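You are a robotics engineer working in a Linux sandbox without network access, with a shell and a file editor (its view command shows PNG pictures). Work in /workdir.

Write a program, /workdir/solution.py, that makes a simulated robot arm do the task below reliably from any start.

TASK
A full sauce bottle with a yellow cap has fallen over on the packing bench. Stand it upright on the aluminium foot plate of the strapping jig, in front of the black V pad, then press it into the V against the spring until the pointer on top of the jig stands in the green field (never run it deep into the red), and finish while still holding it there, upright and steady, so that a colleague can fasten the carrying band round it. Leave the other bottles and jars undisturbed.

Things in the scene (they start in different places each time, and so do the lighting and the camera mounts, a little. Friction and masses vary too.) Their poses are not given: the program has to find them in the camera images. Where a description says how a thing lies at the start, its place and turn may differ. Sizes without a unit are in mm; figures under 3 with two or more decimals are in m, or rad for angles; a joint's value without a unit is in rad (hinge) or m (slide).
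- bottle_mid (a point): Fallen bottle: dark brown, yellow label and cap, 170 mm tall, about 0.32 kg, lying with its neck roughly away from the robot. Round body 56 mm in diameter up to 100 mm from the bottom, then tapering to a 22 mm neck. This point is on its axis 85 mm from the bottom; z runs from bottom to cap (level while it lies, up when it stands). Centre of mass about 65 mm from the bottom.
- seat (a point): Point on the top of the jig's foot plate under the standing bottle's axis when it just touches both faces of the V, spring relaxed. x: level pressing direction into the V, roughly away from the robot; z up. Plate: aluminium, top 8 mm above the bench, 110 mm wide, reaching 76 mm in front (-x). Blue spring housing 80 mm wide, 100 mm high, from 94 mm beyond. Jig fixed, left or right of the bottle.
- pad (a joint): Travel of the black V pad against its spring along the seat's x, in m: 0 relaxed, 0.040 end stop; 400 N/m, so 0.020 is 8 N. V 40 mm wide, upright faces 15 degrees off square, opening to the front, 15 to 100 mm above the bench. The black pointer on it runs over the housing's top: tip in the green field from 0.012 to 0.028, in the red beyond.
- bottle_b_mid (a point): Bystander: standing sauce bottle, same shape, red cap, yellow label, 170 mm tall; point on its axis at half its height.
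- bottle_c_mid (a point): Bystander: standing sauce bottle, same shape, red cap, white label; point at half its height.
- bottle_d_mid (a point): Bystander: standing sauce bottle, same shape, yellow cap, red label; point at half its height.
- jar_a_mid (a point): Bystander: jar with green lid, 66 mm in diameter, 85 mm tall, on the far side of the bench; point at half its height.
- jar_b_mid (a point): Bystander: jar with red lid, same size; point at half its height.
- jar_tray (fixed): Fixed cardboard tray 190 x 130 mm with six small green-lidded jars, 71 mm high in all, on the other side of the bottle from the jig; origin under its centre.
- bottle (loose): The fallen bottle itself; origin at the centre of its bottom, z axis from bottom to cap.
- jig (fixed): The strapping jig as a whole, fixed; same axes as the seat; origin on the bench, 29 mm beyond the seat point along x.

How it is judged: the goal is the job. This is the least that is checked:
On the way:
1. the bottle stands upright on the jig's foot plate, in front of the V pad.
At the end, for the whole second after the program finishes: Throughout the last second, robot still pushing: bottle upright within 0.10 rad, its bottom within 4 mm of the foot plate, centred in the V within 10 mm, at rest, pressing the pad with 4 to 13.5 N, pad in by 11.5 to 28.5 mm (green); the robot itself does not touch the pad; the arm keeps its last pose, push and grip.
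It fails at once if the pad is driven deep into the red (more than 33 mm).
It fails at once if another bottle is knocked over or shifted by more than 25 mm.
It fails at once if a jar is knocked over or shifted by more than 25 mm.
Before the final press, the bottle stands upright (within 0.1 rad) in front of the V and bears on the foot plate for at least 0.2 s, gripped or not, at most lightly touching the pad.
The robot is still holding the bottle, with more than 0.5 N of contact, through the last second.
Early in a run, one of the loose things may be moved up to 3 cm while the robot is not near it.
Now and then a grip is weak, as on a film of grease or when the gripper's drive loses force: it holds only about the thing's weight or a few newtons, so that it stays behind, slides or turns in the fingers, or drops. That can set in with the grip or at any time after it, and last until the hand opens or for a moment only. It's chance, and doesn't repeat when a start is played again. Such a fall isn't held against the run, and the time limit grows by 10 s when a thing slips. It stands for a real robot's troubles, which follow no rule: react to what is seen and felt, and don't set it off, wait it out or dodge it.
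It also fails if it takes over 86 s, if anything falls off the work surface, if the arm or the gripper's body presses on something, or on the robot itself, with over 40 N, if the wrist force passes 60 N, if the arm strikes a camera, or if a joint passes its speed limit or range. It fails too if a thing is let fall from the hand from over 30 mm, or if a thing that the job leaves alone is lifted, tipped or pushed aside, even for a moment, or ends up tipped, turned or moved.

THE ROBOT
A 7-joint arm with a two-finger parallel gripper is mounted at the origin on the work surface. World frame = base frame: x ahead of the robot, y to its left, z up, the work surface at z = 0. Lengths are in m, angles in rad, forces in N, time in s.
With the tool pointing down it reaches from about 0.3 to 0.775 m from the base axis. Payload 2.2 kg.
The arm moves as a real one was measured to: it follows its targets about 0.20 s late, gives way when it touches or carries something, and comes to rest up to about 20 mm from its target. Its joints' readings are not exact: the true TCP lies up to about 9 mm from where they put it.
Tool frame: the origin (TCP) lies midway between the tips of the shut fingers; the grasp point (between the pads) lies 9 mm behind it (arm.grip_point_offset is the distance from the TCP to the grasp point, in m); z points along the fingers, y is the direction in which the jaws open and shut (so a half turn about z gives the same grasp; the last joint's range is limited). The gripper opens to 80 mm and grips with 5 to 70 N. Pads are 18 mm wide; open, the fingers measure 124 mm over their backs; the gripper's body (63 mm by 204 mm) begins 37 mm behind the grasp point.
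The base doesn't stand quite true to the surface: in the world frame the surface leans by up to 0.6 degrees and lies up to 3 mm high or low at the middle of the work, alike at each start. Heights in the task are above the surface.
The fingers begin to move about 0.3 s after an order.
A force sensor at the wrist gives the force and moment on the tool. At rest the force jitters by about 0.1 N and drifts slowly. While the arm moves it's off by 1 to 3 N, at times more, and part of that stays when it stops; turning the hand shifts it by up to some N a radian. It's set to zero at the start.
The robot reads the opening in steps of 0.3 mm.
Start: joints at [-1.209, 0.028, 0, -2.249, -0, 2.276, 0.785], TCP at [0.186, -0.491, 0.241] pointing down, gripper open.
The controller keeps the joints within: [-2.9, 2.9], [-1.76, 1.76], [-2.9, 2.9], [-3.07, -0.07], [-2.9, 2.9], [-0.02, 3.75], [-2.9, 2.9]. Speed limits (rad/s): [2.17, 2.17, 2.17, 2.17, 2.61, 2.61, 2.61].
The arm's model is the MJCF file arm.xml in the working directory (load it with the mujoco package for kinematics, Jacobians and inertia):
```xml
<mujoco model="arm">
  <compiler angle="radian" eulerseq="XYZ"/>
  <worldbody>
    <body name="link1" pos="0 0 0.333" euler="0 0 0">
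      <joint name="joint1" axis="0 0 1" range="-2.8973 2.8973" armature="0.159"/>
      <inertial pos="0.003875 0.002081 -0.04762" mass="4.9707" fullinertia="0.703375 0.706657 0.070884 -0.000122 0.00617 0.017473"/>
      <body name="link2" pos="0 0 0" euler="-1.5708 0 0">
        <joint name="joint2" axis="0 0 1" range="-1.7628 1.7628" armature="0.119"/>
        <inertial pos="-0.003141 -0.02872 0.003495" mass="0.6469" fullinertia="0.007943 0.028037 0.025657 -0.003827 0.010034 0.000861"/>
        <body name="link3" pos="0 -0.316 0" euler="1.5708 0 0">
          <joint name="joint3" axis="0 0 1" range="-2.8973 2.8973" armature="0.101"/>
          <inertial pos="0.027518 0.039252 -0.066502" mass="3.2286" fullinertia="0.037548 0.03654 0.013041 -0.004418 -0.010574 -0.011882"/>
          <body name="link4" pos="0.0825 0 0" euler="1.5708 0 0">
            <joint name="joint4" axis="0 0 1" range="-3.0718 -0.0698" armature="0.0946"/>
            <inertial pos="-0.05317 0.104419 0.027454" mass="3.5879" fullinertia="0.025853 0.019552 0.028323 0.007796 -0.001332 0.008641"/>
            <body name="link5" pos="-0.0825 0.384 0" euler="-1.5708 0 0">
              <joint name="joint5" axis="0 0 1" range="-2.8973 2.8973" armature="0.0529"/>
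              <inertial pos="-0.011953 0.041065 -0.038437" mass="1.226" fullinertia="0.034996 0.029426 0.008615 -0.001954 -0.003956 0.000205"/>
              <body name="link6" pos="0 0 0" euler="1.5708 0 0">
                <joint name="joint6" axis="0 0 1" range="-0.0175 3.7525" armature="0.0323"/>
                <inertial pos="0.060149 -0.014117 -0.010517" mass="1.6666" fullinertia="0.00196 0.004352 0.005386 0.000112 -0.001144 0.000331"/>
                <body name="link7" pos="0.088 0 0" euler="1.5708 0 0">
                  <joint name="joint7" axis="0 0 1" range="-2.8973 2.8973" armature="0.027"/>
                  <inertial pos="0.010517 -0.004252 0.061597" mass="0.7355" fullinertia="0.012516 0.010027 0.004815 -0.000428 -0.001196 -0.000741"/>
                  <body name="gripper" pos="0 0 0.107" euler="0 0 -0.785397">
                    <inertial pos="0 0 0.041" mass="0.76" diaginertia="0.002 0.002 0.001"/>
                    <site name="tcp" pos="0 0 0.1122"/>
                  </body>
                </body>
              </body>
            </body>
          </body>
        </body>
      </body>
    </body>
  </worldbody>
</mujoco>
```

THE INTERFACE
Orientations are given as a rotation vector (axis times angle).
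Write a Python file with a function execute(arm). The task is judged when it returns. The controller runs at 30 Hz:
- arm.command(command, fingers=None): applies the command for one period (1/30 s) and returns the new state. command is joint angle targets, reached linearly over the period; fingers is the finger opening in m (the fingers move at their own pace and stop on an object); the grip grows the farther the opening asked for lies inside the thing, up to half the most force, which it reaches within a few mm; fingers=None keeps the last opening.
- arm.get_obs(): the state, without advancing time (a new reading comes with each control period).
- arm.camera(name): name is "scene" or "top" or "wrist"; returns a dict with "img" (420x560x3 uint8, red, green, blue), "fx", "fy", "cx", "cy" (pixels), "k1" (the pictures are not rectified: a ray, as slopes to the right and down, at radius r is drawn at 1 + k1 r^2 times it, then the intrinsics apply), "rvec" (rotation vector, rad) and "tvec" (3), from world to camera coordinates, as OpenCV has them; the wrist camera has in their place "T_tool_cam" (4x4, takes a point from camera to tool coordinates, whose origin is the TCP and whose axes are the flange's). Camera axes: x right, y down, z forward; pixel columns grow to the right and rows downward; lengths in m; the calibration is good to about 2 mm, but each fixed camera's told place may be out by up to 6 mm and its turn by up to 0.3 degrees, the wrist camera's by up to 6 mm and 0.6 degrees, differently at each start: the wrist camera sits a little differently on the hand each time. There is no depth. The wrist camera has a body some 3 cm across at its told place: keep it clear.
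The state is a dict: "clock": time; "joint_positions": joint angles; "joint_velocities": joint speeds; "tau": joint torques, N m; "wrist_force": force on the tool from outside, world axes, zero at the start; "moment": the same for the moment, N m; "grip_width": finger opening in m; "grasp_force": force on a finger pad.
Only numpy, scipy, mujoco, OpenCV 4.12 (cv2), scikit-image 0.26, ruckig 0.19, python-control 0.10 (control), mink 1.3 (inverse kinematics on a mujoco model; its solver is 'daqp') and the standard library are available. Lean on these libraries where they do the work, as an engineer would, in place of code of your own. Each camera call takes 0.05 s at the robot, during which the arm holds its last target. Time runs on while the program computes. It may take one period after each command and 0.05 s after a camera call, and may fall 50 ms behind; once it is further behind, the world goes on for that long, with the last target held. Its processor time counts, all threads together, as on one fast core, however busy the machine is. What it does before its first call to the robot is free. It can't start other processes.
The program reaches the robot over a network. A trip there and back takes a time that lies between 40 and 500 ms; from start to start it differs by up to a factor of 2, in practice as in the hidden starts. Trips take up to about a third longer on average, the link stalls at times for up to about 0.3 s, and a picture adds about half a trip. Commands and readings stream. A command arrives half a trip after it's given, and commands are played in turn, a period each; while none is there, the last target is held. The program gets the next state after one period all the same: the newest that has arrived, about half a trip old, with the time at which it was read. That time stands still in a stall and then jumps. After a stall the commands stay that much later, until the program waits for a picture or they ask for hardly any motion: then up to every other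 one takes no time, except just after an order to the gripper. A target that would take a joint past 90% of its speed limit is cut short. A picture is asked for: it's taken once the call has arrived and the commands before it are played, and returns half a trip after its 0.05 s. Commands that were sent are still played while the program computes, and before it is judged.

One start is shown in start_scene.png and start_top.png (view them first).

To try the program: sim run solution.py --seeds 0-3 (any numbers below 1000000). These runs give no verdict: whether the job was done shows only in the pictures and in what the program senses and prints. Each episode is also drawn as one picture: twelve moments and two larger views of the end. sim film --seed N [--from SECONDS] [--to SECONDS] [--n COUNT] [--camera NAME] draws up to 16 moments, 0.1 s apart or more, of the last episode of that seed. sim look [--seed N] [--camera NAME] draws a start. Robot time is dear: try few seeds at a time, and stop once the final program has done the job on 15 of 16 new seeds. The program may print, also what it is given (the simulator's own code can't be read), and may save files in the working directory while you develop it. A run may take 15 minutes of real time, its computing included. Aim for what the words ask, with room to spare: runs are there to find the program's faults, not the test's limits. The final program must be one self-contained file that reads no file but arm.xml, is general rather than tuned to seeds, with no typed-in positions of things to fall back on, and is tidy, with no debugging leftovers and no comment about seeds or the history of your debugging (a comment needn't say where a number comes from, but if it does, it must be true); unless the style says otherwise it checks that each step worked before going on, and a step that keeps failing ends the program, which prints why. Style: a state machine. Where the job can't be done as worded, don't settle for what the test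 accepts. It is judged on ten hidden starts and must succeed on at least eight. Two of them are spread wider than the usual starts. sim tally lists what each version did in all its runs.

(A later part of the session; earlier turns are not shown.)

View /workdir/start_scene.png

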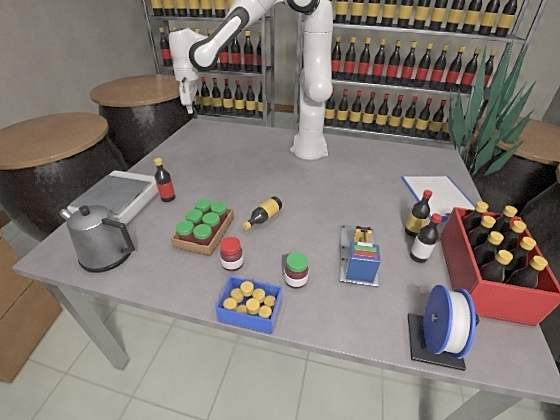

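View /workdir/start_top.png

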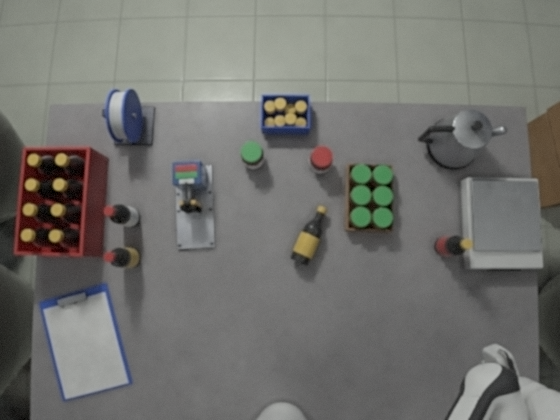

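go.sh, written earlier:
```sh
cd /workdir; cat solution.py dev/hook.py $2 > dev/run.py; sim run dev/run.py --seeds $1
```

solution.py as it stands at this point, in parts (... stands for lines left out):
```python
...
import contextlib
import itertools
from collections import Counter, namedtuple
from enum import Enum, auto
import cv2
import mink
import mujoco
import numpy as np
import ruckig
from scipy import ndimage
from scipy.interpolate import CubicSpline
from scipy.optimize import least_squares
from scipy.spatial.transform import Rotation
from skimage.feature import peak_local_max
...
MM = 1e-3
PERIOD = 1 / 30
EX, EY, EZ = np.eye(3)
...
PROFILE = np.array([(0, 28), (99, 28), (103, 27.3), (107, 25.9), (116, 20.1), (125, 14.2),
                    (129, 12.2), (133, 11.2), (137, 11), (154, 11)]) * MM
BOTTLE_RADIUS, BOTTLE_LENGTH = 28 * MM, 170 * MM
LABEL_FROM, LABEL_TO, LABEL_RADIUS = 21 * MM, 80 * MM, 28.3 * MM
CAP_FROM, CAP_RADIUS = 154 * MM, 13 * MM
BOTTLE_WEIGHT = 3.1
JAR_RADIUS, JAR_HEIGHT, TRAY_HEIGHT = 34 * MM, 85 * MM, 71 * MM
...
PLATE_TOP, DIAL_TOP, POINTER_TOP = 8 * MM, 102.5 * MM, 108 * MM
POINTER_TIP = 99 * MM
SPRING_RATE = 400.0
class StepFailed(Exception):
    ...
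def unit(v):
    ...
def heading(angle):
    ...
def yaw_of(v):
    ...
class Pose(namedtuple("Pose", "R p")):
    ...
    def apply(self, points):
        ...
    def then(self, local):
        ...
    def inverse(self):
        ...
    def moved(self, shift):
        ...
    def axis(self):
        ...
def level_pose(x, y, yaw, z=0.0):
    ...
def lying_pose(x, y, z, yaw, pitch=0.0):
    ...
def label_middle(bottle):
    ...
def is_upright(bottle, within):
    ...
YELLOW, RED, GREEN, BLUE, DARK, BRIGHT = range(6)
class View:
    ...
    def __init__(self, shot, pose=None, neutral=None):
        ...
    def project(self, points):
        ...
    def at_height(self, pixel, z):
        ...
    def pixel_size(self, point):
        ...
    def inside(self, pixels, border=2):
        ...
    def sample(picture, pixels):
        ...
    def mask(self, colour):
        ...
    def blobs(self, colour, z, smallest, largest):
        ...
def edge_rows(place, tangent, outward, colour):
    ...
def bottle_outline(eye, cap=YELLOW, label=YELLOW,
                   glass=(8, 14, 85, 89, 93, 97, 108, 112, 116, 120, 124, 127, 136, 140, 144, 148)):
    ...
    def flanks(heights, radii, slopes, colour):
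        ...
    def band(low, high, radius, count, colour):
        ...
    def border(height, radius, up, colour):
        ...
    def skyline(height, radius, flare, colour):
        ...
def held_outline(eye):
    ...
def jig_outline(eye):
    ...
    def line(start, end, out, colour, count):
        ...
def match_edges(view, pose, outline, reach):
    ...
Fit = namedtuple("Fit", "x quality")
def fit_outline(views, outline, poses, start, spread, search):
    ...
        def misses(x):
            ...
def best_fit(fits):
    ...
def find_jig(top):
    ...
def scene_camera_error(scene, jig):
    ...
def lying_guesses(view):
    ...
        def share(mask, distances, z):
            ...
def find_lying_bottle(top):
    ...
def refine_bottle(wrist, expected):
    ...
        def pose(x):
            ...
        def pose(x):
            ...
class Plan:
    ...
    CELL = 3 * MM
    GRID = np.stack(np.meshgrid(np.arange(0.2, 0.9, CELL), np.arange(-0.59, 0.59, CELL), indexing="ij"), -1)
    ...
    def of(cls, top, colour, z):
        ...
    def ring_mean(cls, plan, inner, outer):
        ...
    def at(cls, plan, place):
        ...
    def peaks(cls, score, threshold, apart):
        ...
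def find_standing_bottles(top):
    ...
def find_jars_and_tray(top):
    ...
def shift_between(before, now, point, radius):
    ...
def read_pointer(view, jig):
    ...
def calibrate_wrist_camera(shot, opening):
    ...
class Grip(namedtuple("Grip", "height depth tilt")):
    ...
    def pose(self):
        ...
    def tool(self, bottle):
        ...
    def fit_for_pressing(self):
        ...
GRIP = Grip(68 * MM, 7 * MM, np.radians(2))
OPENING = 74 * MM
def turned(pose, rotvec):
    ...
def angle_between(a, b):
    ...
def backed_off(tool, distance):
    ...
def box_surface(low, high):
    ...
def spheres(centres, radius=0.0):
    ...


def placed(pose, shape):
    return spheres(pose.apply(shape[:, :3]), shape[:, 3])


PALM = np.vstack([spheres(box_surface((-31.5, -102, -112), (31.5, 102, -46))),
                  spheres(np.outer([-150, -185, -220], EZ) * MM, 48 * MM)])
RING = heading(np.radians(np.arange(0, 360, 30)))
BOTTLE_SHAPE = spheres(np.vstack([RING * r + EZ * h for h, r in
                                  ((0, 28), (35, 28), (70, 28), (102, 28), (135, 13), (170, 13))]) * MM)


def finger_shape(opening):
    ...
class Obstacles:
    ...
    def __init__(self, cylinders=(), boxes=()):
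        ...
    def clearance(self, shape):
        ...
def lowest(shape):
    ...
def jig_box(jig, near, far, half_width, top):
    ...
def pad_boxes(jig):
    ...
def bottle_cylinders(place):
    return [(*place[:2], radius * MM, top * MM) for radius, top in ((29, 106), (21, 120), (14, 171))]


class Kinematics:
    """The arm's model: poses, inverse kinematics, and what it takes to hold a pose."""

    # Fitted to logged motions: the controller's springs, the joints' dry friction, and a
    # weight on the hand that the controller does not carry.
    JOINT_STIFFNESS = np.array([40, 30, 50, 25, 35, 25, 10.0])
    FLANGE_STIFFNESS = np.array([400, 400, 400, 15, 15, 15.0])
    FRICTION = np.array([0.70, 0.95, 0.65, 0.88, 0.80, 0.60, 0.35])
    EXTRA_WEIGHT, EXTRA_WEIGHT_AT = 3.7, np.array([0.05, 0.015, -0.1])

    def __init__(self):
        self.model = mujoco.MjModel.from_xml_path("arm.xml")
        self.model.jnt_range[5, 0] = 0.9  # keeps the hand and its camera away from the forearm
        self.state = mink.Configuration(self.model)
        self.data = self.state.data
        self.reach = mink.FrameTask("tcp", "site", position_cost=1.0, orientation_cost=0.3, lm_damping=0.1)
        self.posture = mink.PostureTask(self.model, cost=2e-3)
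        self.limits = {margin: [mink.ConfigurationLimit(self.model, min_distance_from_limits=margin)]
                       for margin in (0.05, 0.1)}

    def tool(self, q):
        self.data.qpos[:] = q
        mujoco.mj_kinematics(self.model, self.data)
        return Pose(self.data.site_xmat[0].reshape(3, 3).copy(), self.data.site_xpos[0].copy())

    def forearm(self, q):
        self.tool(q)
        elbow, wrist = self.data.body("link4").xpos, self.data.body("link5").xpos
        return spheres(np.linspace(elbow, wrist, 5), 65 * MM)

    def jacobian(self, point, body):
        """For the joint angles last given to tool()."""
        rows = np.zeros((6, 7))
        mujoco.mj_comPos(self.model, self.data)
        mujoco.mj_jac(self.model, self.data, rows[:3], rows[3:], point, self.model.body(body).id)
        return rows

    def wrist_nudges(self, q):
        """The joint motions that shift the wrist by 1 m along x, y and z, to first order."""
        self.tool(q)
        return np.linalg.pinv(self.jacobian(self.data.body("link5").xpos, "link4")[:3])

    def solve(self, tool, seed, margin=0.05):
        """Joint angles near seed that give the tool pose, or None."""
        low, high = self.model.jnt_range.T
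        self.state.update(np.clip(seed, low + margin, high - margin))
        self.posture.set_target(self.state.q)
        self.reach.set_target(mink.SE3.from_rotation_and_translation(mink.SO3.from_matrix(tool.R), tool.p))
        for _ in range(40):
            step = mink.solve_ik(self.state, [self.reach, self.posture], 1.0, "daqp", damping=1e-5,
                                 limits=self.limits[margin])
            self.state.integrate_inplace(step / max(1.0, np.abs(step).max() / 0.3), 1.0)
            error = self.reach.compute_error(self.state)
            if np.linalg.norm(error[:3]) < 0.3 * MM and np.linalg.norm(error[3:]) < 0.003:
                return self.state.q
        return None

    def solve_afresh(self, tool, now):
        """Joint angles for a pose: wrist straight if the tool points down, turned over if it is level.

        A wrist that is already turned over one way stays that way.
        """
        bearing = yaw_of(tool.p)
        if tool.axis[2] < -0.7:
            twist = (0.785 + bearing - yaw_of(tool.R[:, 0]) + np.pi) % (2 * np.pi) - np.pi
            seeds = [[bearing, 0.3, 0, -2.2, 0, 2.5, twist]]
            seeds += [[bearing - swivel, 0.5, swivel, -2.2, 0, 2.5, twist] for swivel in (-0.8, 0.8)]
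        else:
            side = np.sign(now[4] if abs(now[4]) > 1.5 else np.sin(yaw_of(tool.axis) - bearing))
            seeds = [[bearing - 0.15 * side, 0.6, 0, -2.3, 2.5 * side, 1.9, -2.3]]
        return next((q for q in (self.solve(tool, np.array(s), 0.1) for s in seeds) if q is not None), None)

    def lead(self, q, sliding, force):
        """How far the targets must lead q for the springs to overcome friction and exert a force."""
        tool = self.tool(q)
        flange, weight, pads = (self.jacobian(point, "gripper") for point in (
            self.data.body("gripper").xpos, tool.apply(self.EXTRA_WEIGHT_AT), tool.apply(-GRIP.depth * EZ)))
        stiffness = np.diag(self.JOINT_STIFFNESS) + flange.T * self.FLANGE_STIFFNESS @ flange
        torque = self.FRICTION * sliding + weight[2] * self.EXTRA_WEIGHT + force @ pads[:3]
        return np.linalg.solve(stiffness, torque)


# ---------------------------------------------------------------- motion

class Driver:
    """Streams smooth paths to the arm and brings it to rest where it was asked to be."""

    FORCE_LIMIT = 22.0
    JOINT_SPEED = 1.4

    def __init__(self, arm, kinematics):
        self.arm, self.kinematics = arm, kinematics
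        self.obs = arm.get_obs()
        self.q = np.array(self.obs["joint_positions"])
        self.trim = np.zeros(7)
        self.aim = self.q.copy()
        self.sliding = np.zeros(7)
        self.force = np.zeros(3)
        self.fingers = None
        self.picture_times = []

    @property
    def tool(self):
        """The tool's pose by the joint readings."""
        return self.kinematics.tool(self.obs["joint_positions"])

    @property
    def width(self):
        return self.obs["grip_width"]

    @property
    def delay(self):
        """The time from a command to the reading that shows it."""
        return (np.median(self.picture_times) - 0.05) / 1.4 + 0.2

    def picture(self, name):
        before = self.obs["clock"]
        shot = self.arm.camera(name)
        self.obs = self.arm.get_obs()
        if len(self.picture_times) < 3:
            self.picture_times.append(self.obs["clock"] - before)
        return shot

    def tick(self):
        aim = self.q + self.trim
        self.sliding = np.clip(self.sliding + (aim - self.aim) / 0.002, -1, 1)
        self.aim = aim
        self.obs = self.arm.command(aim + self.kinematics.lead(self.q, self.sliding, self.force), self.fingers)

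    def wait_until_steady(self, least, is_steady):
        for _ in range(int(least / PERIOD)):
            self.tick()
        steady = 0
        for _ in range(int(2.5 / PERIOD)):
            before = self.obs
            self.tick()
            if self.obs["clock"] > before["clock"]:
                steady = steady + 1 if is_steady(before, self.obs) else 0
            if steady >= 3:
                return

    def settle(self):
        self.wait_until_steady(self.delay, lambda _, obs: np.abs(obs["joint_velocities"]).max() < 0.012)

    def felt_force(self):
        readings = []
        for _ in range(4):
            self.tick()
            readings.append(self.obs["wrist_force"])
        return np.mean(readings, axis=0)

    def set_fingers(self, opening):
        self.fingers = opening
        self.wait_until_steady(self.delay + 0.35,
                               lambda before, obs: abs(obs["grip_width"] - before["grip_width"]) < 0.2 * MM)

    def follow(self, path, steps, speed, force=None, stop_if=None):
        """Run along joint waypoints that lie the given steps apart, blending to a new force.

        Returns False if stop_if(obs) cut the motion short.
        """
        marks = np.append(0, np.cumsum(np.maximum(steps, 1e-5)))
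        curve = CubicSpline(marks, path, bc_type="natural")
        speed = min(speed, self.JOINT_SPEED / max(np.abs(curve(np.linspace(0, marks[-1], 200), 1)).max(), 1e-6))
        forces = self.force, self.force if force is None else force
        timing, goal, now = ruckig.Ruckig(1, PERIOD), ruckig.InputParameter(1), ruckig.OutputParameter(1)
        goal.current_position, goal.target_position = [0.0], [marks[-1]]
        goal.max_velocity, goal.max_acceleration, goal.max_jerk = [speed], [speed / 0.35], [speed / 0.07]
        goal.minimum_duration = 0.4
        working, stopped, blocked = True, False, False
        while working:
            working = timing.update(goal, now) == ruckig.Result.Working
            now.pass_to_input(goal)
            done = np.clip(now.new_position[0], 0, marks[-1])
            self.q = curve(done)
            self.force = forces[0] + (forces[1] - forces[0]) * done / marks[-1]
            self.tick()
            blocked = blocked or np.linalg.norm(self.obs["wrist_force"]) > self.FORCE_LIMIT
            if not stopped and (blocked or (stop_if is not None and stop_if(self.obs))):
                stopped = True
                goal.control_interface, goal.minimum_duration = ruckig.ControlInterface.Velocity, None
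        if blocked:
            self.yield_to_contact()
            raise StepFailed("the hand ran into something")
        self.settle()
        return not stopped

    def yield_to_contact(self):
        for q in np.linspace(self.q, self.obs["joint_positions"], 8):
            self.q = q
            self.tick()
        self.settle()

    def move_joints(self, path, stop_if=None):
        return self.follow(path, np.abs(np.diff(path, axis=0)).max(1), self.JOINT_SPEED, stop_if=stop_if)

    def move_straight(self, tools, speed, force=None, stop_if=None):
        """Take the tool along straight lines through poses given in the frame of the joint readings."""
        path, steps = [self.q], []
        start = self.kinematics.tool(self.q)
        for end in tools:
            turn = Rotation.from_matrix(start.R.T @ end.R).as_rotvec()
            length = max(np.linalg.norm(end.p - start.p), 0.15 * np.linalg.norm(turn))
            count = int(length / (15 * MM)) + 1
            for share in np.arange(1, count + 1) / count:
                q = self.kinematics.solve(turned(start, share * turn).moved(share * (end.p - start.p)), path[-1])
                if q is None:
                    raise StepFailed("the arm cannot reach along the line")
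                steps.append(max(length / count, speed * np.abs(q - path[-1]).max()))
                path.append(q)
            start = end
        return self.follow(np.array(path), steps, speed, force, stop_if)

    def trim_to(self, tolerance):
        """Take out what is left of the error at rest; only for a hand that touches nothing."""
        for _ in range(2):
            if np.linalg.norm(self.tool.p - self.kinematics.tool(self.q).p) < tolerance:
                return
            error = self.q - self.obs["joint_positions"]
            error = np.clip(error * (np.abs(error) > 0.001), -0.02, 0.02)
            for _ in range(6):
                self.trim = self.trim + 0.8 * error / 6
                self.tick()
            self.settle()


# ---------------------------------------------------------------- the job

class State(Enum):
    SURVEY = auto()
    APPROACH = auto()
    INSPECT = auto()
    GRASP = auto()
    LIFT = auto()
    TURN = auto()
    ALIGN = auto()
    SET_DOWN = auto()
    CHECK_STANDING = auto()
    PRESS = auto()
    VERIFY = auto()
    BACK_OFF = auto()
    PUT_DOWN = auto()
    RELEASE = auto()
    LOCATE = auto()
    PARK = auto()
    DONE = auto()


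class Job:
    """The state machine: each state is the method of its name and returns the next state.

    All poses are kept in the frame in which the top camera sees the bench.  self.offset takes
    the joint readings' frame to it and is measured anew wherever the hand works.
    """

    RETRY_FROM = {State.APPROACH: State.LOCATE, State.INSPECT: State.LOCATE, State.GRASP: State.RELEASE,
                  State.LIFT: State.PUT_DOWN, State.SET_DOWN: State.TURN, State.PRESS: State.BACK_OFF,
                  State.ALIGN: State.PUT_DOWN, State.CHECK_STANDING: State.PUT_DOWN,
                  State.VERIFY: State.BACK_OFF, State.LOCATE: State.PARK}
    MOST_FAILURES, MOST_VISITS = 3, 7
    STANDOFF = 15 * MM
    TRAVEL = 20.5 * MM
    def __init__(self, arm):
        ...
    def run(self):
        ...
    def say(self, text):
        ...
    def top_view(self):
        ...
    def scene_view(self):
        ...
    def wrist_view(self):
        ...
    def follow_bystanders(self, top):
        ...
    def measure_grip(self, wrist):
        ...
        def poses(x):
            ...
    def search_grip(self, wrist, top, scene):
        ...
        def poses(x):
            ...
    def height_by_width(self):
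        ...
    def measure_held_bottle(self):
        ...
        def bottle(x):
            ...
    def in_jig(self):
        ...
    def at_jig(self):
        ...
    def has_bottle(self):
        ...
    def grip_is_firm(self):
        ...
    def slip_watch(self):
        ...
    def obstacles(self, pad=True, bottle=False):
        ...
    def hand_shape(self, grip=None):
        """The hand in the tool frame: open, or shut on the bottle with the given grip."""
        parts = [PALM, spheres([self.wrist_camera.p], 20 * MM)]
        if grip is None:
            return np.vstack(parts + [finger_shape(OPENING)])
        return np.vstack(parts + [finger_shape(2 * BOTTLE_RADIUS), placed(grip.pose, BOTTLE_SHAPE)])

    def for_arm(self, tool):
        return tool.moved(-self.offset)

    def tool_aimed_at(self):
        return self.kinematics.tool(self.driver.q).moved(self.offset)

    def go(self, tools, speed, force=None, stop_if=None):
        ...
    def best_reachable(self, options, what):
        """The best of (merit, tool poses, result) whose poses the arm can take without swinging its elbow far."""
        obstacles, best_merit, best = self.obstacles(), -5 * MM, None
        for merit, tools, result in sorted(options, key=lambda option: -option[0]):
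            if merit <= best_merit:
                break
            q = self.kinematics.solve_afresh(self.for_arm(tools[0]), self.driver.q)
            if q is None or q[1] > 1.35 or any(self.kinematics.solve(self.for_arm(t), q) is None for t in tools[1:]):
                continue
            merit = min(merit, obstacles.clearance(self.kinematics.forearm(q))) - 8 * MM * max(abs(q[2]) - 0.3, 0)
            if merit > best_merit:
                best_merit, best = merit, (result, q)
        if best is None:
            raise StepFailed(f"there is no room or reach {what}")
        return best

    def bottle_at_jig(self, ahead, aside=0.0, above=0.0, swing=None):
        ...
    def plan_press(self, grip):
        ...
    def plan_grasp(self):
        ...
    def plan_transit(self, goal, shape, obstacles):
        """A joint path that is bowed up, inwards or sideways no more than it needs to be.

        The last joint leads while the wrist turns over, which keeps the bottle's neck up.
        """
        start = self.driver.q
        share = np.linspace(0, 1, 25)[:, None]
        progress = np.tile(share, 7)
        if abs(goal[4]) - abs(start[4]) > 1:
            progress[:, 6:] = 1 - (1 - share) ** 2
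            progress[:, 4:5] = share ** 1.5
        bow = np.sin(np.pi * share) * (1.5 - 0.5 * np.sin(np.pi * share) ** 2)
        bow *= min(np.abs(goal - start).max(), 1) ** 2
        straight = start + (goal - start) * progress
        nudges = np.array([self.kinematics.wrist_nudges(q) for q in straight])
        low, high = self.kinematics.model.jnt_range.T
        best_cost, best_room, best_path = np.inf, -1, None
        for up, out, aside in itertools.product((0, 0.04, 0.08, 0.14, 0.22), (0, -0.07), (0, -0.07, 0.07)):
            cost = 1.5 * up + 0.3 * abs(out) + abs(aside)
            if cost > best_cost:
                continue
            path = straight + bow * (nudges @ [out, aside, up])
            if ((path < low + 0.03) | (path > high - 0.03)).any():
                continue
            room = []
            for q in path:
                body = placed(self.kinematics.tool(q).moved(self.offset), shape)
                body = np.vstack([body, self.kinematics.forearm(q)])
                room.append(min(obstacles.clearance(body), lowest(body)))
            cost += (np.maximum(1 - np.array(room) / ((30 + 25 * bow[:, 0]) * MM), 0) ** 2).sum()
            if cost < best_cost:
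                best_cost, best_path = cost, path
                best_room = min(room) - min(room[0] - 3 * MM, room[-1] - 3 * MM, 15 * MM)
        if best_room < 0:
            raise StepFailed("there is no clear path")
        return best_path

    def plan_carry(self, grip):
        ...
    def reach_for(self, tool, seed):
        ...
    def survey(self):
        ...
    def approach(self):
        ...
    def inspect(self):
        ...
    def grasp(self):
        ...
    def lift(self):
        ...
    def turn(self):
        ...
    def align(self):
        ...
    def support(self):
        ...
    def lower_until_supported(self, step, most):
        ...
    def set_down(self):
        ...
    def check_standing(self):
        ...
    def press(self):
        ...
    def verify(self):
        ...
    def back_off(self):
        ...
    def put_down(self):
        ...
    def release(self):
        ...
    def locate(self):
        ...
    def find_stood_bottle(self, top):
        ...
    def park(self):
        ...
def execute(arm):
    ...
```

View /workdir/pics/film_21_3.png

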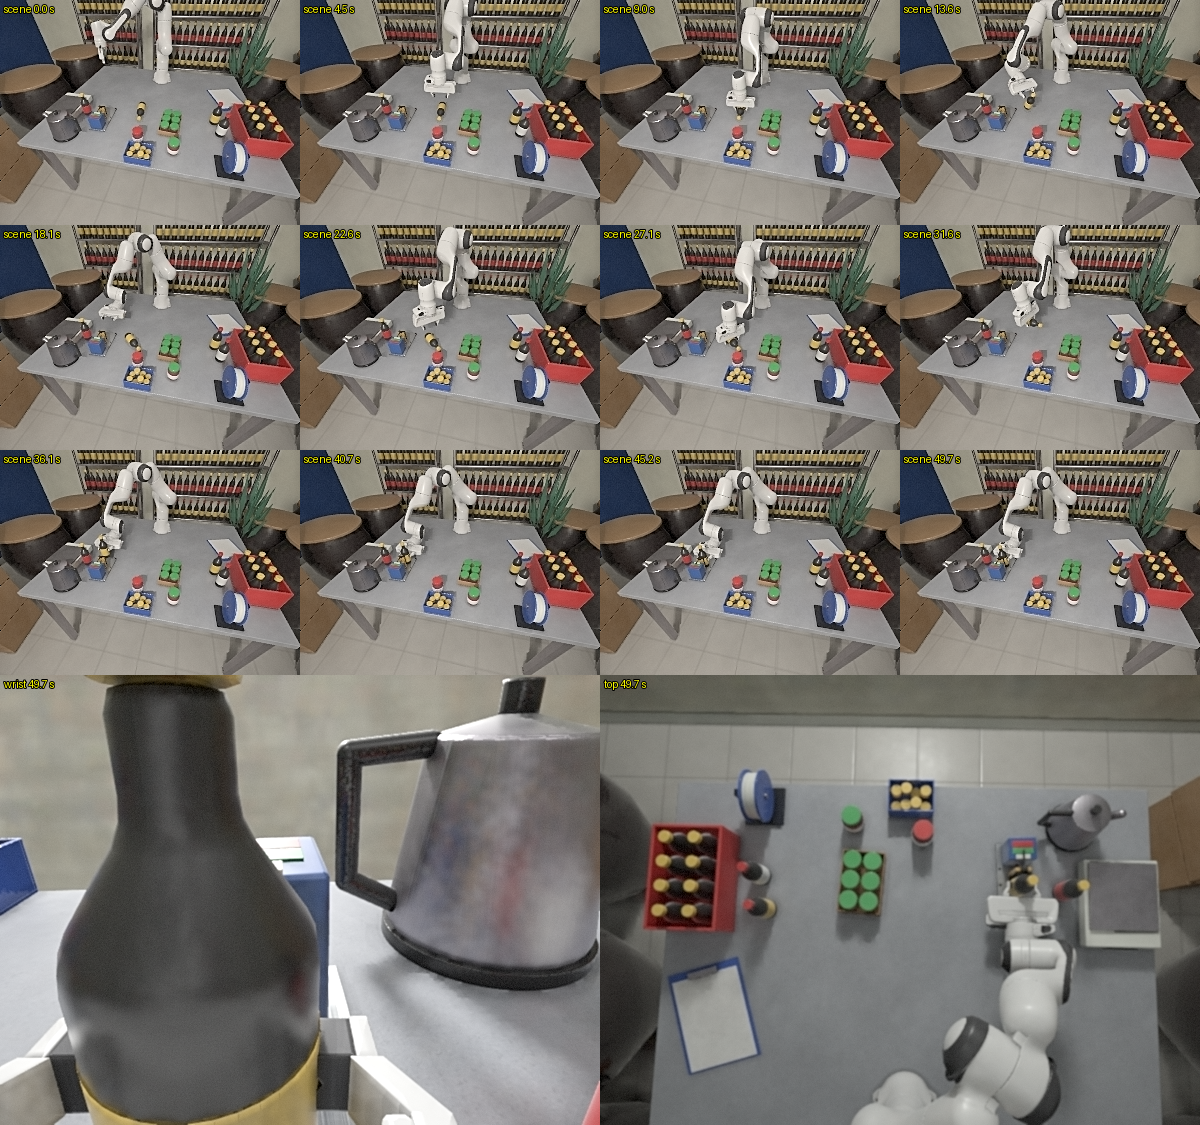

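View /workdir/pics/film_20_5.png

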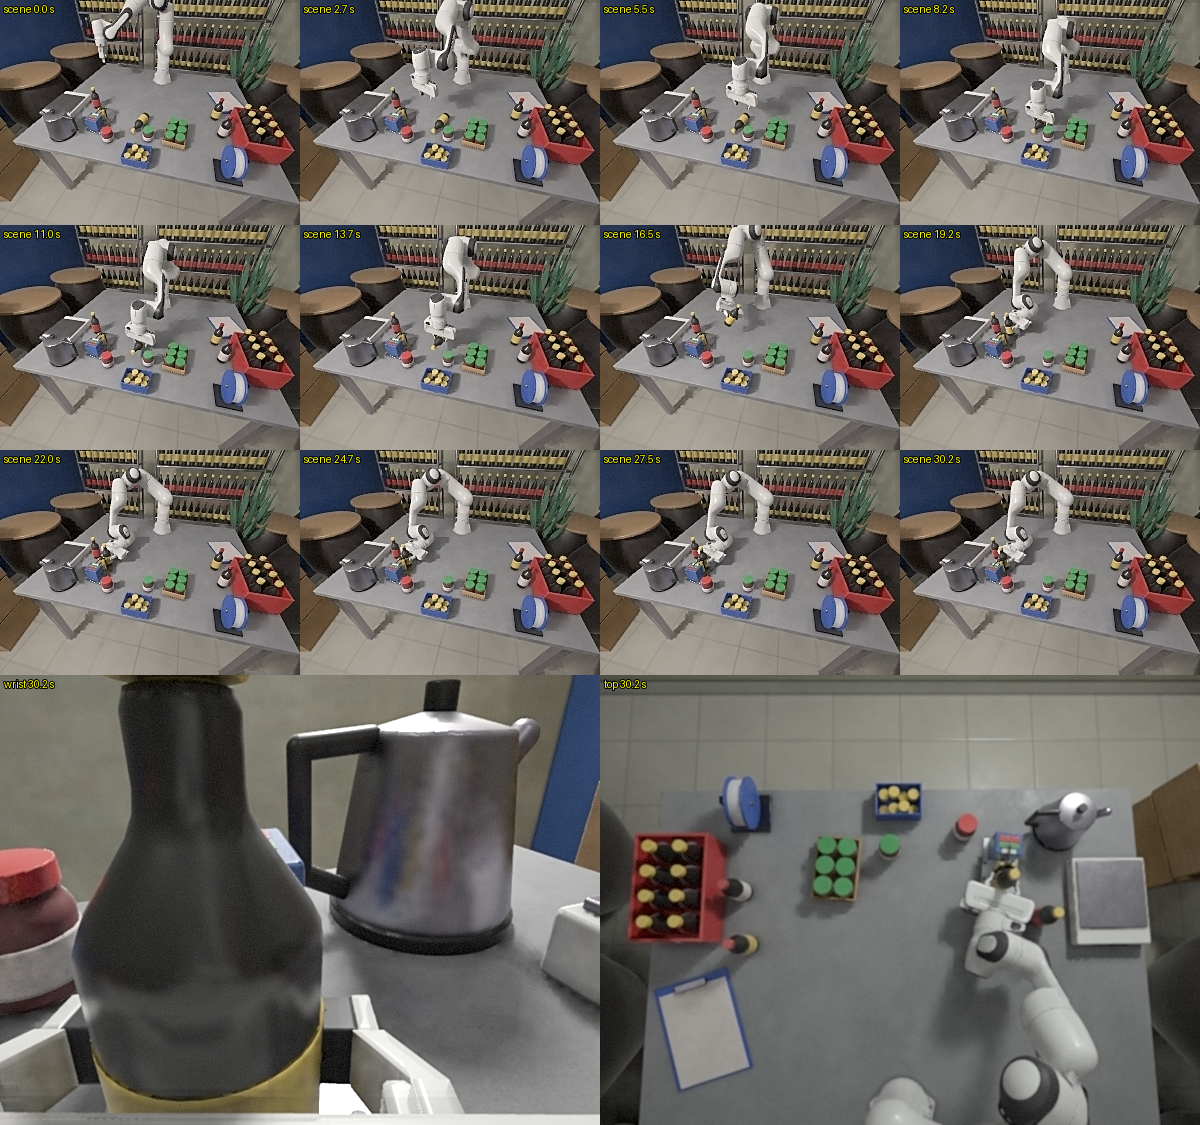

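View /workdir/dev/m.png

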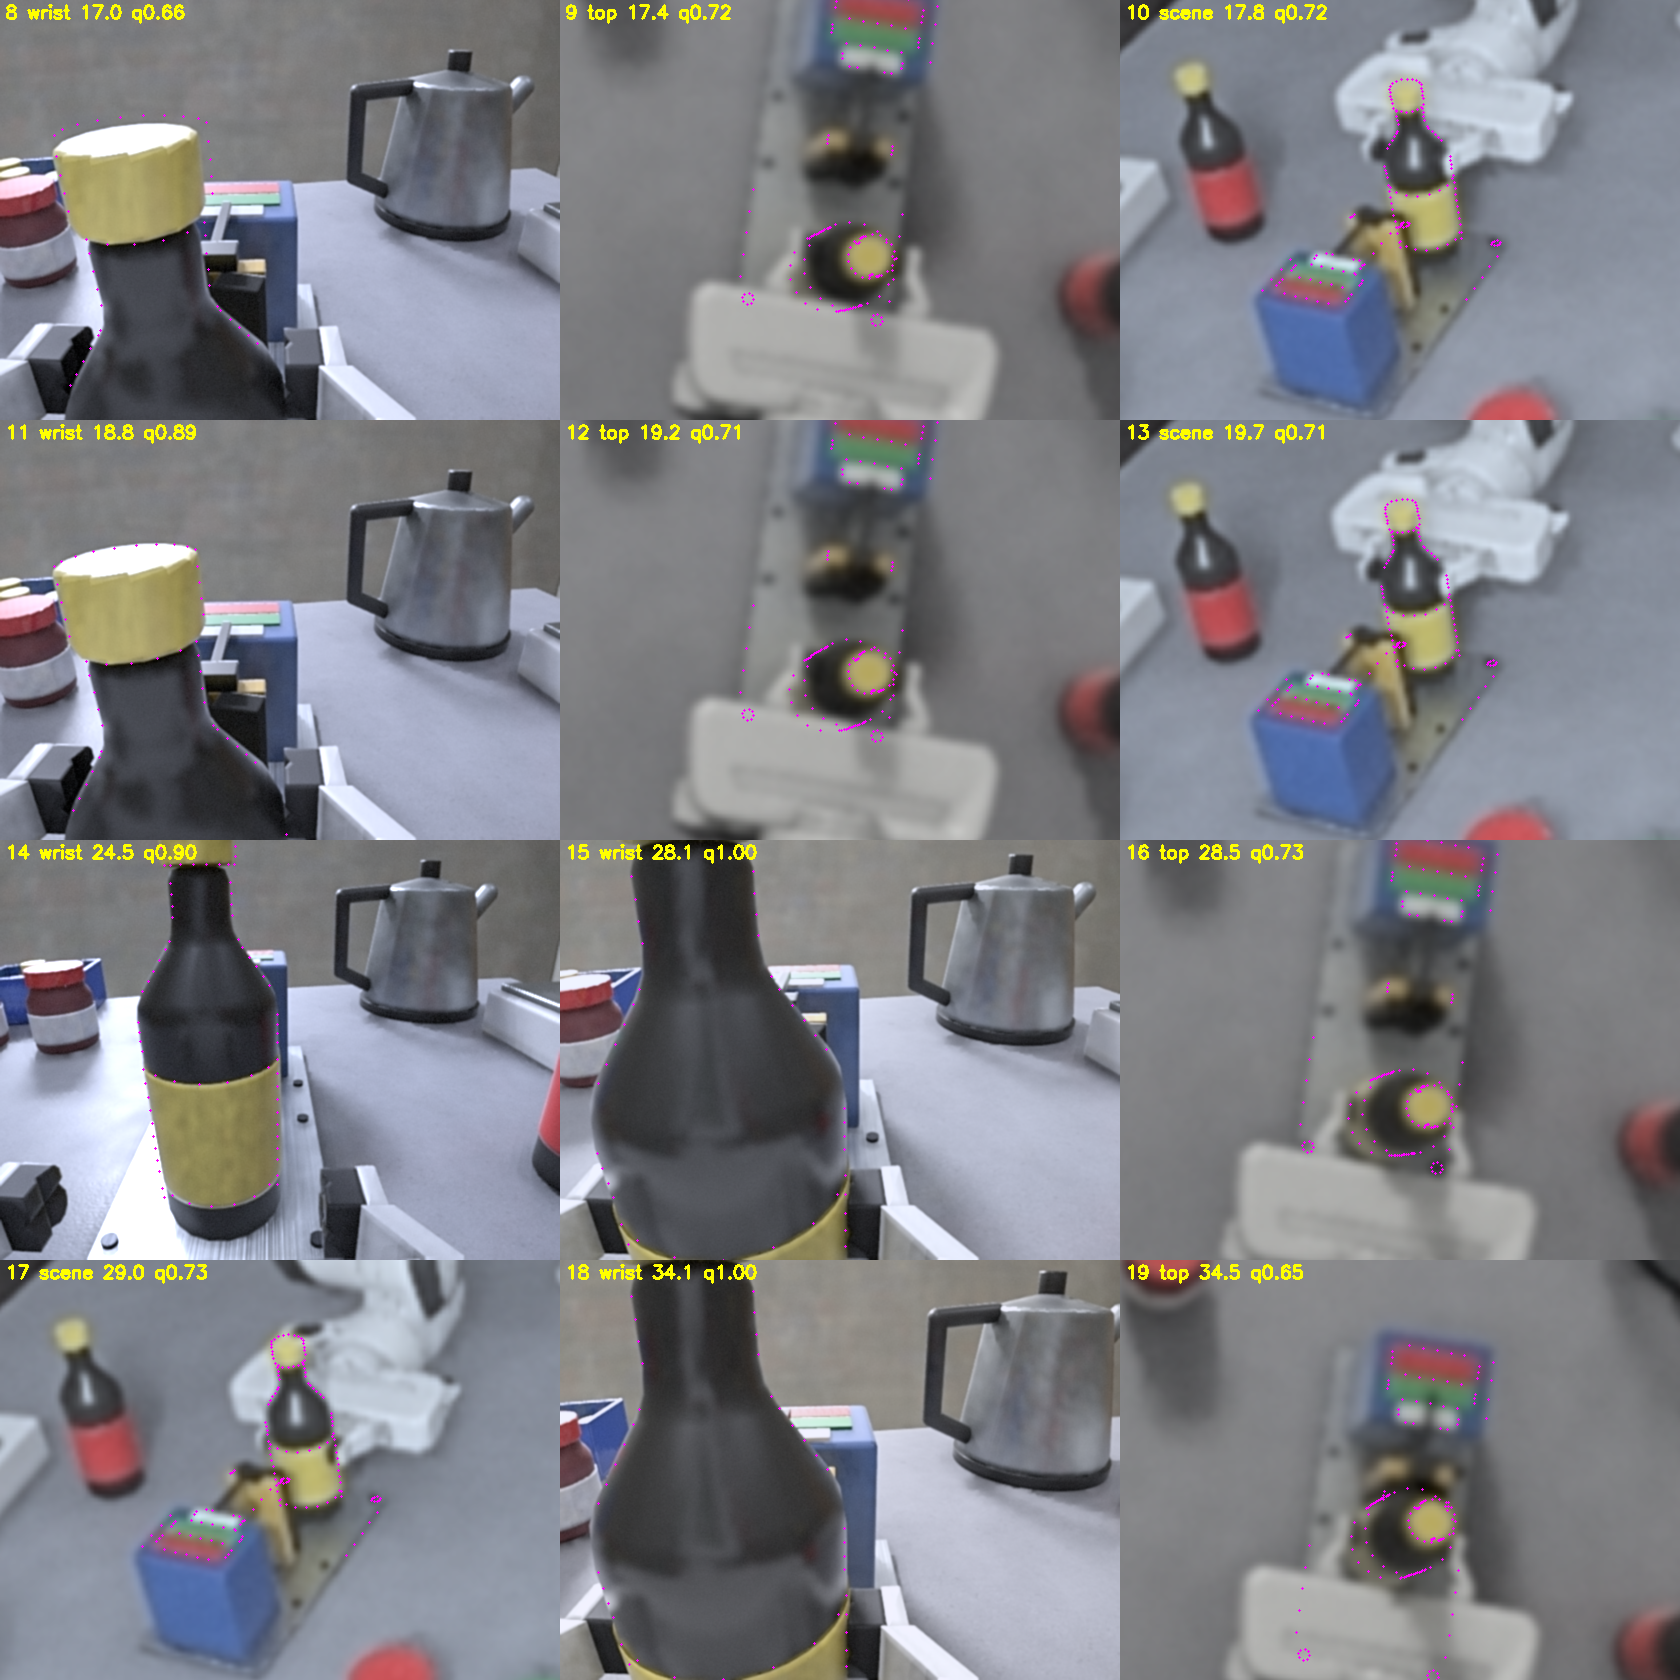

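```bash
cd /workdir; cat > dev/ed.py <<'E'
s=open('solution.py').read()
def R(a,b):
    global s
    assert s.count(a)==1,(s.count(a),a);s=s.replace(a,b)
a=s.index("    def forearm(self, q):");b=s.index("    def jacobian(self")
s=s[:a]+'''    def forearm(self, q):
        """Spheres that cover the forearm and the wrist."""
        self.tool(q)
        links = ((self.data.body(name), shape) for name, shape in FOREARM.items())
        return np.vstack([placed(Pose(link.xmat.reshape(3, 3), link.xpos), shape) for link, shape in links])

'''+s[b:]
R("""spheres(np.outer([-150, -185, -220], EZ) * MM, 48 * MM)])
""","""spheres(np.outer([-150, -185, -220, -250], EZ) * MM, 48 * MM),
                  spheres([(0, 68 * MM, -134 * MM)], 25 * MM)])
FOREARM = {"link5": np.array([(0, 0, 0, 58), (0, 72, 0, 58), (0, 80, -90, 45), (0, 50, -180, 55),
                              (0, 0, -220, 60), (0, 0, -300, 65)]) * MM,
           "link6": np.array([(44, 0, 0, 55)]) * MM}
""")
a=s.index("            q = self.kinematics.solve_afresh(");b=s.index("            if merit > best_merit:")
s=s[:a]+'''            q = self.kinematics.solve_afresh(self.for_arm(tools[0]), self.driver.q)
            if q is None or q[1] > 1.35:
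                continue
            postures = [q] + [self.kinematics.solve(self.for_arm(tool), q) for tool in tools[1:]]
            if any(posture is None for posture in postures):
                continue
            merit = min(merit, *(obstacles.clearance(self.forearm(posture)) for posture in postures))
            merit -= 8 * MM * max(abs(q[2]) - 0.3, 0)
'''+s[b:]
R("np.vstack([body, self.kinematics.forearm(q)])","np.vstack([body, self.forearm(q)])")
R("    def for_arm(self, tool):","""    def forearm(self, q):
        return self.kinematics.forearm(q) + np.append(self.offset, 0)

    def for_arm(self, tool):""")
R("TRAVEL = 20.5 * MM","TRAVEL = 20 * MM")
open('solution.py','w').write(s)
E
python dev/ed.py; python dev/plan_test.py | awk '{print $1,$2,$3,$5,$7,$8,$15,$0~/FAIL/?$0:"",substr($0,index($0,"sw"))}'
cat > dev/inj_neck.py <<'E'
_n={'t':None}
def inject(job,f):
    if getattr(job,'state','')=='TURN' and _n['t'] is None and job.driver.tool.then(GRIP.pose).axis[2]>.7:_n['t']=0
    if _n['t'] is not None:
        _n['t']+=1
        if _n['t']<7:return .058
    return f
E
cat > dev/inj_put.py <<'E'
_n={'g':0,'l':0}
_mg=Job.measure_grip;_lo=Job.locate
def _m(s,w):
    _n['g']+=1
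    return None if _n['g']==1 else _mg(s,w)
def _l(s):
    _n['l']+=1
    if _n['l']==1:raise StepFailed('injected')
    return _lo(s)
Job.measure_grip=_m;Job.locate=_l
E
sh dev/go.sh 30 dev/inj_neck.py| cut -c1-200; sh dev/go.sh 11 dev/inj_put.py| cut -c1-200
```

```text
p0 3 2 103 20 10 38  sw -21 16 [-0.6  0.6  0.1 -2.3  2.7  1.9 -2.3] cpu 1.1 1.0
p1 3 2 140 65 21 32  sw -3 35 [-0.7  0.6 -0.  -2.1  2.4  1.9 -2.1] cpu 1.0 1.1
p2 3 2 88 29 21 38  sw 9 20 [ 0.7  0.5  0.  -2.4 -2.3  1.7 -2.5] cpu 1.2 1.1
p3 3 2 79 20 21 35  sw 0 27 [ 0.6  0.7  0.  -2.1 -2.2  1.8 -2.7] cpu 1.0 1.1
p4 3 2 123 77 21 33  sw 0 87 [ 0.5  0.6  0.  -2.3 -2.4  1.8 -2.5] cpu 1.1 1.1
p5 3 2 76 29 21 33  sw -21 16 [ 0.4  0.9 -0.8 -2.2 -2.8  2.  -1.8] cpu 1.5 1.2
p6 3 2 131 94 21 33  sw 0 87 [ 0.6  0.6 -0.  -2.2 -2.5  1.9 -2.5] cpu 0.8 0.9
p7 3 2 98 25 21 32  sw 0 76 [-0.6  0.5  0.  -2.5  2.7  1.7 -2.3] cpu 0.9 0.8
10 3 2 103 43 21 33  sw 0 44 [ 0.6  0.7  0.  -2.  -2.3  1.9 -2.7] cpu 1.0 1.4
11 3 2 99 47 21 33  sw 0 87 [ 0.6  0.6  0.  -2.3 -2.3  1.8 -2.6] cpu 1.0 0.9
12 3 2 114 34 21 32  sw 0 77 [-0.8  0.6  0.4 -2.4  2.8  1.9 -2.5] cpu 1.1 1.0
13 3 2 81 37 21 35  sw 0 87 [-0.6  0.5  0.  -2.4  2.7  1.8 -2.3] cpu 0.9 1.0
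14 3 2 86 13 10 35  sw 0 51 [-0.6  0.6 -0.  -2.3  2.3  1.8 -2.1] cpu 1.3 1.1
15 3 2 99 52 21 35  sw 0 87 [ 0.6  0.5  0.1 -2.4 -2.2  1.7 -2.5] cpu 1.0 1.0
16 3 2 99 64 21 33  sw 0 73 [-0.6  0.5  0.  -2.4  2.6  1.8 -2.3] cpu 1.1 1.1
17 3 2 97 79 21 31  sw 0 56 [ 0.7  0.6  0.  -2.3 -2.4  1.8 -2.6] cpu 0.9 1.2
18 3 2 173 81 21 35  sw 6 82 [-0.6  0.6  0.2 -2.2  2.8  1.9 -2.3] cpu 1.1 1.2
19 3 2 94 49 21 32  sw 0 52 [-0.7  0.5  0.2 -2.4  2.8  1.8 -2.4] cpu 0.9 1.1
20 3 2 64 17 13 35  sw 0 87 [-0.5  0.5  0.  -2.5  2.7  1.7 -2.3] cpu 1.2 1.5
21 3 2 100 85 21 31  sw 0 85 [ 0.7  0.6  0.1 -2.3 -2.2  1.7 -2.6] cpu 1.0 1.0
22 3 2 113 28 21 33  sw 0 87 [-0.5  0.6 -0.  -2.2  2.5  1.9 -2.1] cpu 1.3 1.0
23 3 2 102 87 21 36  sw 0 38 [ 0.7  0.5  0.  -2.4 -2.2  1.7 -2.5] cpu 1.0 0.9
24 3 2 111 27 21 32  sw 0 87 [-0.5  0.5  0.  -2.4  2.7  1.8 -2.3] cpu 1.1 1.2
25 3 2 98 87 21 35  sw 21 15 [ 1.   0.6 -0.3 -2.3 -2.7  1.9 -2.3] cpu 0.9 1.2
26 3 2 113 41 21 33  sw 0 87 [ 0.6  0.5 -0.1 -2.5 -2.8  1.8 -2.4] cpu 1.0 1.0
27 3 2 121 60 21 34  sw 3 85 [-0.6  0.5  0.2 -2.4  2.8  1.8 -2.4] cpu 0.9 1.1
28 3 2 93 42 21 35  sw 0 87 [ 0.6  0.6  0.  -2.3 -2.3  1.8 -2.6] cpu 0.9 1.2
29 3 2 116 71 21 33  sw 0 74 [ 0.6  0.5  0.  -2.5 -2.4  1.7 -2.5] cpu 1.4 1.1
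30 3 2 96 18 10 30  sw 0 87 [ 0.6  0.5 -0.  -2.6 -2.6  1.7 -2.4] cpu 1.3 1.1
31 3 2 104 70 21 31  sw -3 27 [-0.7  0.5 -0.  -2.5  2.5  1.8 -2.3] cpu 1.1 1.0
32 3 2 99 19 13 31  sw 0 87 [-0.5  0.5  0.  -2.4  2.7  1.8 -2.3] cpu 0.9 1.2
33 3 2 60 58 21 32  sw 0 87 [-0.7  0.6  0.3 -2.2  2.8  2.  -2.4] cpu 1.0 1.1
seed 30: ran (36.59 s, 2.45 s of it while the program computed)
  peaks (forces smoothed over 0.04 s; joint_speed as a share of its limit): {'wrist_N': 16.0, 'joint_speed': 0.67}
  printed:
      0.0 s  SURVEY
      0.9 s  APPROACH  | grip [68.0, 7.0, 34.9] off [0.0, 0.0, 0.0] err [-0.0, -0.0, -0.0] F [0.1, -0.1, 0.0] w 80.5 gf 0 Q [0.37, 0.18, 0.32, 0.31]
      3.6 s  INSPECT  | grip [68.0, 7.0, 34.9] off [0.0, 0.0, 0.0] err [1.4, 0.2, -0.4] F [-0.2, -1.1, -0.0] w 74.0 gf 0 Q []
      4.8 s  GRASP  | grip [68.0, 7.0, 34.9] off [-8.5, 5.3, -0.9] err [1.4, 0.2, -0.4] F [-0.3, -0.9, -0.0] w 74.0 gf 0 Q [0.36, 0.33, 0.94, 0.94]
      8.5 s  LIFT  | grip [68.0, 7.0, 34.9] off [-8.5, 5.3, -0.9] err [1.1, -0.5, 0.4] F [-0.1, -0.5, -0.3] w 55.5 gf 35 Q []
     11.0 s  TURN  | grip [69.5, 9.7, 64.5] off [-8.5, 5.3, -0.9] err [-0.1, -0.3, 0.9] F [-0.1, -0.9, -3.0] w 55.5 gf 35 Q [0.46, 0.24, 0.37, 0.36]
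     16.8 s  ALIGN  | grip [69.5, 9.7, 64.5] off [-8.5, 5.3, -0.9] err [4.4, -1.1, 13.3] F [0.6, -4.1, 11.6] w 51.3 gf 35 jig [-84.6, -308.6, 20.6] sw 0 Q []
     17.8 s  CHECK_STANDING  | grip [126.2, 5.2, 35.1] off [-11.1, 13.6, -0.2] err [4.3, -0.9, 13.3] F [0.9, -4.2, 11.6] w 51.3 gf 35 jig [-34.5, 7.9, -5.2] sw 0 Q [0.35, 0.35, 0.36, 0.4]
     19.2 s  the bottle needs a fresh grip
     19.2 s  RELEASE  | grip [126.4, 5.0, 36.2] off [-11.1, 14.0, -0.6] err [4.3, -0.9, 13.3] F [0.9, -4.3, 11.5] w 51.3 gf 35 jig [-34.0, 8.3, -5.7] sw 0 Q [0.47, 0.46, 0.37, 0.55]
     22.2 s  APPROACH  | grip [126.4, 5.0, 36.2] off [-11.1, 14.0, -0.6] err [-8.4, 2.2, -19.1] F [0.0, -0.8, -0.9] w 74.0 gf 0 jig [-34.0, 8.3, -5.7] sw 0 Q []
     25.3 s  INSPECT  | grip [68.0, 7.0, 34.9] off [-11.1, 14.0, -0.6] err [-0.7, -1.6, -1.3] F [-0.2, -0.8, -1.3] w 74.0 gf 0 jig [-34.0, 8.3, -5.7] sw 0 Q []
     25.7 s  INSPECT failed: the wrist camera does not show the bottle
     25.7 s  LOCATE  | grip [68.0, 7.0, 34.9] off [-11.1, 14.0, -0.6] err [-0.7, -1.6, -1.3] F [-0.4, -1.0, -1.3] w 74.0 gf 0 jig [-34.0, 8.3, -5.7] sw 0 Q [0.11, 0.1, 0.11, 0.0]
     26.0 s  LOCATE failed: the bottle is not to be seen
     26.0 s  PARK  | grip [68.0, 7.0, 34.9] off [-11.1, 14.0, -0.6] err [-0.7, -1.6, -1.3] F [-0.3, -0.9, -1.3] w 74.0 gf 0 Q [0.32, 0.34, 0.36, 0.37]
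     32.0 s  LOCATE  | grip [68.0, 7.0, 34.9] off [-11.1, 14.0, -0.6] err [1.6, -0.4, 1.4] F [-0.3, 0.1, -0.3] w 74.0 gf 0 Q []
     32.4 s  LOCATE failed: the bottle is not to be seen
     32.4 s  PARK  | grip [68.0, 7.0, 34.9] off [-11.1, 14.0, -0.6] err [1.6, -0.4, 1.4] F [-0.1, 0.0, -0.2] w 74.0 gf 0 Q [0.4, 0.23, 0.23, 0.32]
     34.5 s  LOCATE  | grip [68.0, 7.0, 34.9] off [-11.1, 14.0, -0.6] err [1.5, -0.2, 0.9] F [-0.1, 0.1, -0.3] w 74.0 gf 0 Q []
     34.9 s  giving up: LOCATE keeps failing: the bottle is not to be seen
    dev/r_562_200.pkl delay 0.4142857142857143
seed 30 drawn, picture: /workdir/pics/film_23_30.png
1 run
seed 11: ran (48.49 s, 1.34 s of it while the program computed)
  peaks (forces smoothed over 0.04 s; joint_speed as a share of its limit): {'wrist_N': 9.02, 'joint_speed': 0.68}
  printed:
      0.0 s  SURVEY
      0.8 s  APPROACH  | grip [68.0, 7.0, 34.9] off [0.0, 0.0, 0.0] err [0.0, -0.0, 0.0] F [0.1, -0.1, 0.0] w 80.5 gf 0 Q [0.76, 0.32, 0.32, 0.34]
      3.5 s  INSPECT  | grip [68.0, 7.0, 34.9] off [0.0, 0.0, 0.0] err [0.7, 0.4, -1.5] F [1.1, 0.6, 0.0] w 74.0 gf 0 Q []
      4.5 s  GRASP  | grip [68.0, 7.0, 34.9] off [-9.8, 3.0, -2.5] err [0.7, 0.4, -1.5] F [1.0, 0.9, 0.0] w 74.0 gf 0 Q [0.22, 0.23, 0.96, 0.96]
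      8.8 s  LIFT  | grip [68.0, 7.0, 34.9] off [-9.8, 3.0, -2.5] err [1.2, 1.4, 0.3] F [1.1, 0.9, 0.5] w 55.0 gf 35 Q []
     11.0 s  LIFT failed: the bottle is slipping
     11.0 s  PUT_DOWN  | grip [68.0, 7.0, 34.9] off [-9.8, 3.0, -2.5] err [-1.6, 0.5, -0.6] F [1.2, 0.7, -3.7] w 55.0 gf 35 Q []
     15.3 s  RELEASE  | grip [68.0, 7.0, 34.9] off [-9.8, 3.0, -2.5] err [-0.4, 1.5, 2.3] F [0.7, 0.7, -1.9] w 55.0 gf 35 Q []
     18.0 s  LOCATE  | grip [68.0, 7.0, 34.9] off [-9.8, 3.0, -2.5] err [-1.2, 0.2, 0.6] F [1.2, 0.5, -0.0] w 74.0 gf 0 Q []
     18.0 s  LOCATE failed: injected
     18.0 s  PARK  | grip [68.0, 7.0, 34.9] off [-9.8, 3.0, -2.5] err [-1.2, 0.2, 0.6] F [1.2, 0.5, -0.0] w 74.0 gf 0 Q []
     22.1 s  LOCATE  | grip [68.0, 7.0, 34.9] off [-9.8, 3.0, -2.5] err [0.3, 1.5, -0.2] F [0.1, 0.0, 0.1] w 74.0 gf 0 Q []
     22.8 s  APPROACH  | grip [68.0, 7.0, 34.9] off [-9.8, 3.0, -2.5] err [0.3, 1.6, -0.3] F [0.0, -0.1, 0.1] w 74.0 gf 0 Q [0.49, 0.55, 0.96, 0.34]
     25.2 s  INSPECT  | grip [68.0, 7.0, 34.9] off [-9.8, 3.0, -2.5] err [2.3, 1.9, -0.6] F [1.2, 0.5, 0.1] w 74.0 gf 0 Q []
     25.6 s  GRASP  | grip [68.0, 7.0, 34.9] off [-11.4, 6.3, -2.5] err [2.3, 1.9, -0.6] F [1.0, 0.6, 0.0] w 74.0 gf 0 Q [0.95, 0.95]
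     29.2 s  LIFT  | grip [68.0, 7.0, 34.9] off [-11.4, 6.3, -2.5] err [0.4, -0.4, 0.1] F [0.9, 1.0, -0.1] w 55.0 gf 35 Q []
     31.7 s  TURN  | grip [67.1, 9.9, 55.0] off [-11.4, 6.3, -2.5] err [-1.4, -1.3, -0.6] F [1.1, 0.8, -3.7] w 55.0 gf 35 Q [0.77, 0.23, 0.23, 0.23]
     36.8 s  ALIGN  | grip [67.1, 9.9, 55.0] off [-11.4, 6.3, -2.5] err [0.7, -1.2, -0.5] F [-1.6, 0.3, -4.8] w 55.0 gf 35 jig [-135.2, -178.4, 20.6] sw 0 Q []
     38.0 s  SET_DOWN  | grip [67.4, 9.5, 47.3] off [-11.2, -0.0, -6.9] err [0.6, -0.8, -0.5] F [-1.8, 0.7, -4.7] w 55.0 gf 35 jig [-38.3, -6.6, 32.9] sw 0 Q [0.78, 0.31, 0.32, 0.34]
     41.2 s  CHECK_STANDING  | grip [67.4, 9.5, 47.3] off [-11.2, -0.0, -6.9] err [-0.8, -1.7, 3.4] F [-2.8, 0.5, 0.1] w 55.0 gf 35 jig [-38.3, -6.6, 32.9] sw 0 Q []
     42.3 s  PRESS  | grip [67.3, 9.3, 46.6] off [-10.2, 0.2, -8.2] err [-0.8, -1.7, 3.4] F [-2.7, 0.5, 0.1] w 55.0 gf 35 jig [-14.4, -1.4, 2.2] sw 0 Q [1.0, 0.69]
     45.9 s  VERIFY  | grip [67.3, 9.3, 46.6] off [-10.2, 0.2, -8.2] err [-0.2, -1.9, 4.0] F [-10.9, 2.0, -0.2] w 55.0 gf 35 jig [-14.4, -1.4, 2.2] sw 0 Q []
     47.0 s  pad in by 22.5 mm (pointer [19.5 22. ], bottle 23.4), push 9.2 N, support 4.6 N, -0.5 mm off centre, 2.8 mm up, tilt 0.010 rad
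     47.0 s  done: the bottle is held in the V with the pointer in the green field grip [67.4, 9.1, 47.4] Q [0.99, 0.66]
    dev/r_624_200.pkl delay 0.37857142857142856
seed 11 drawn, picture: /workdir/pics/film_24_11.png
1 run
```

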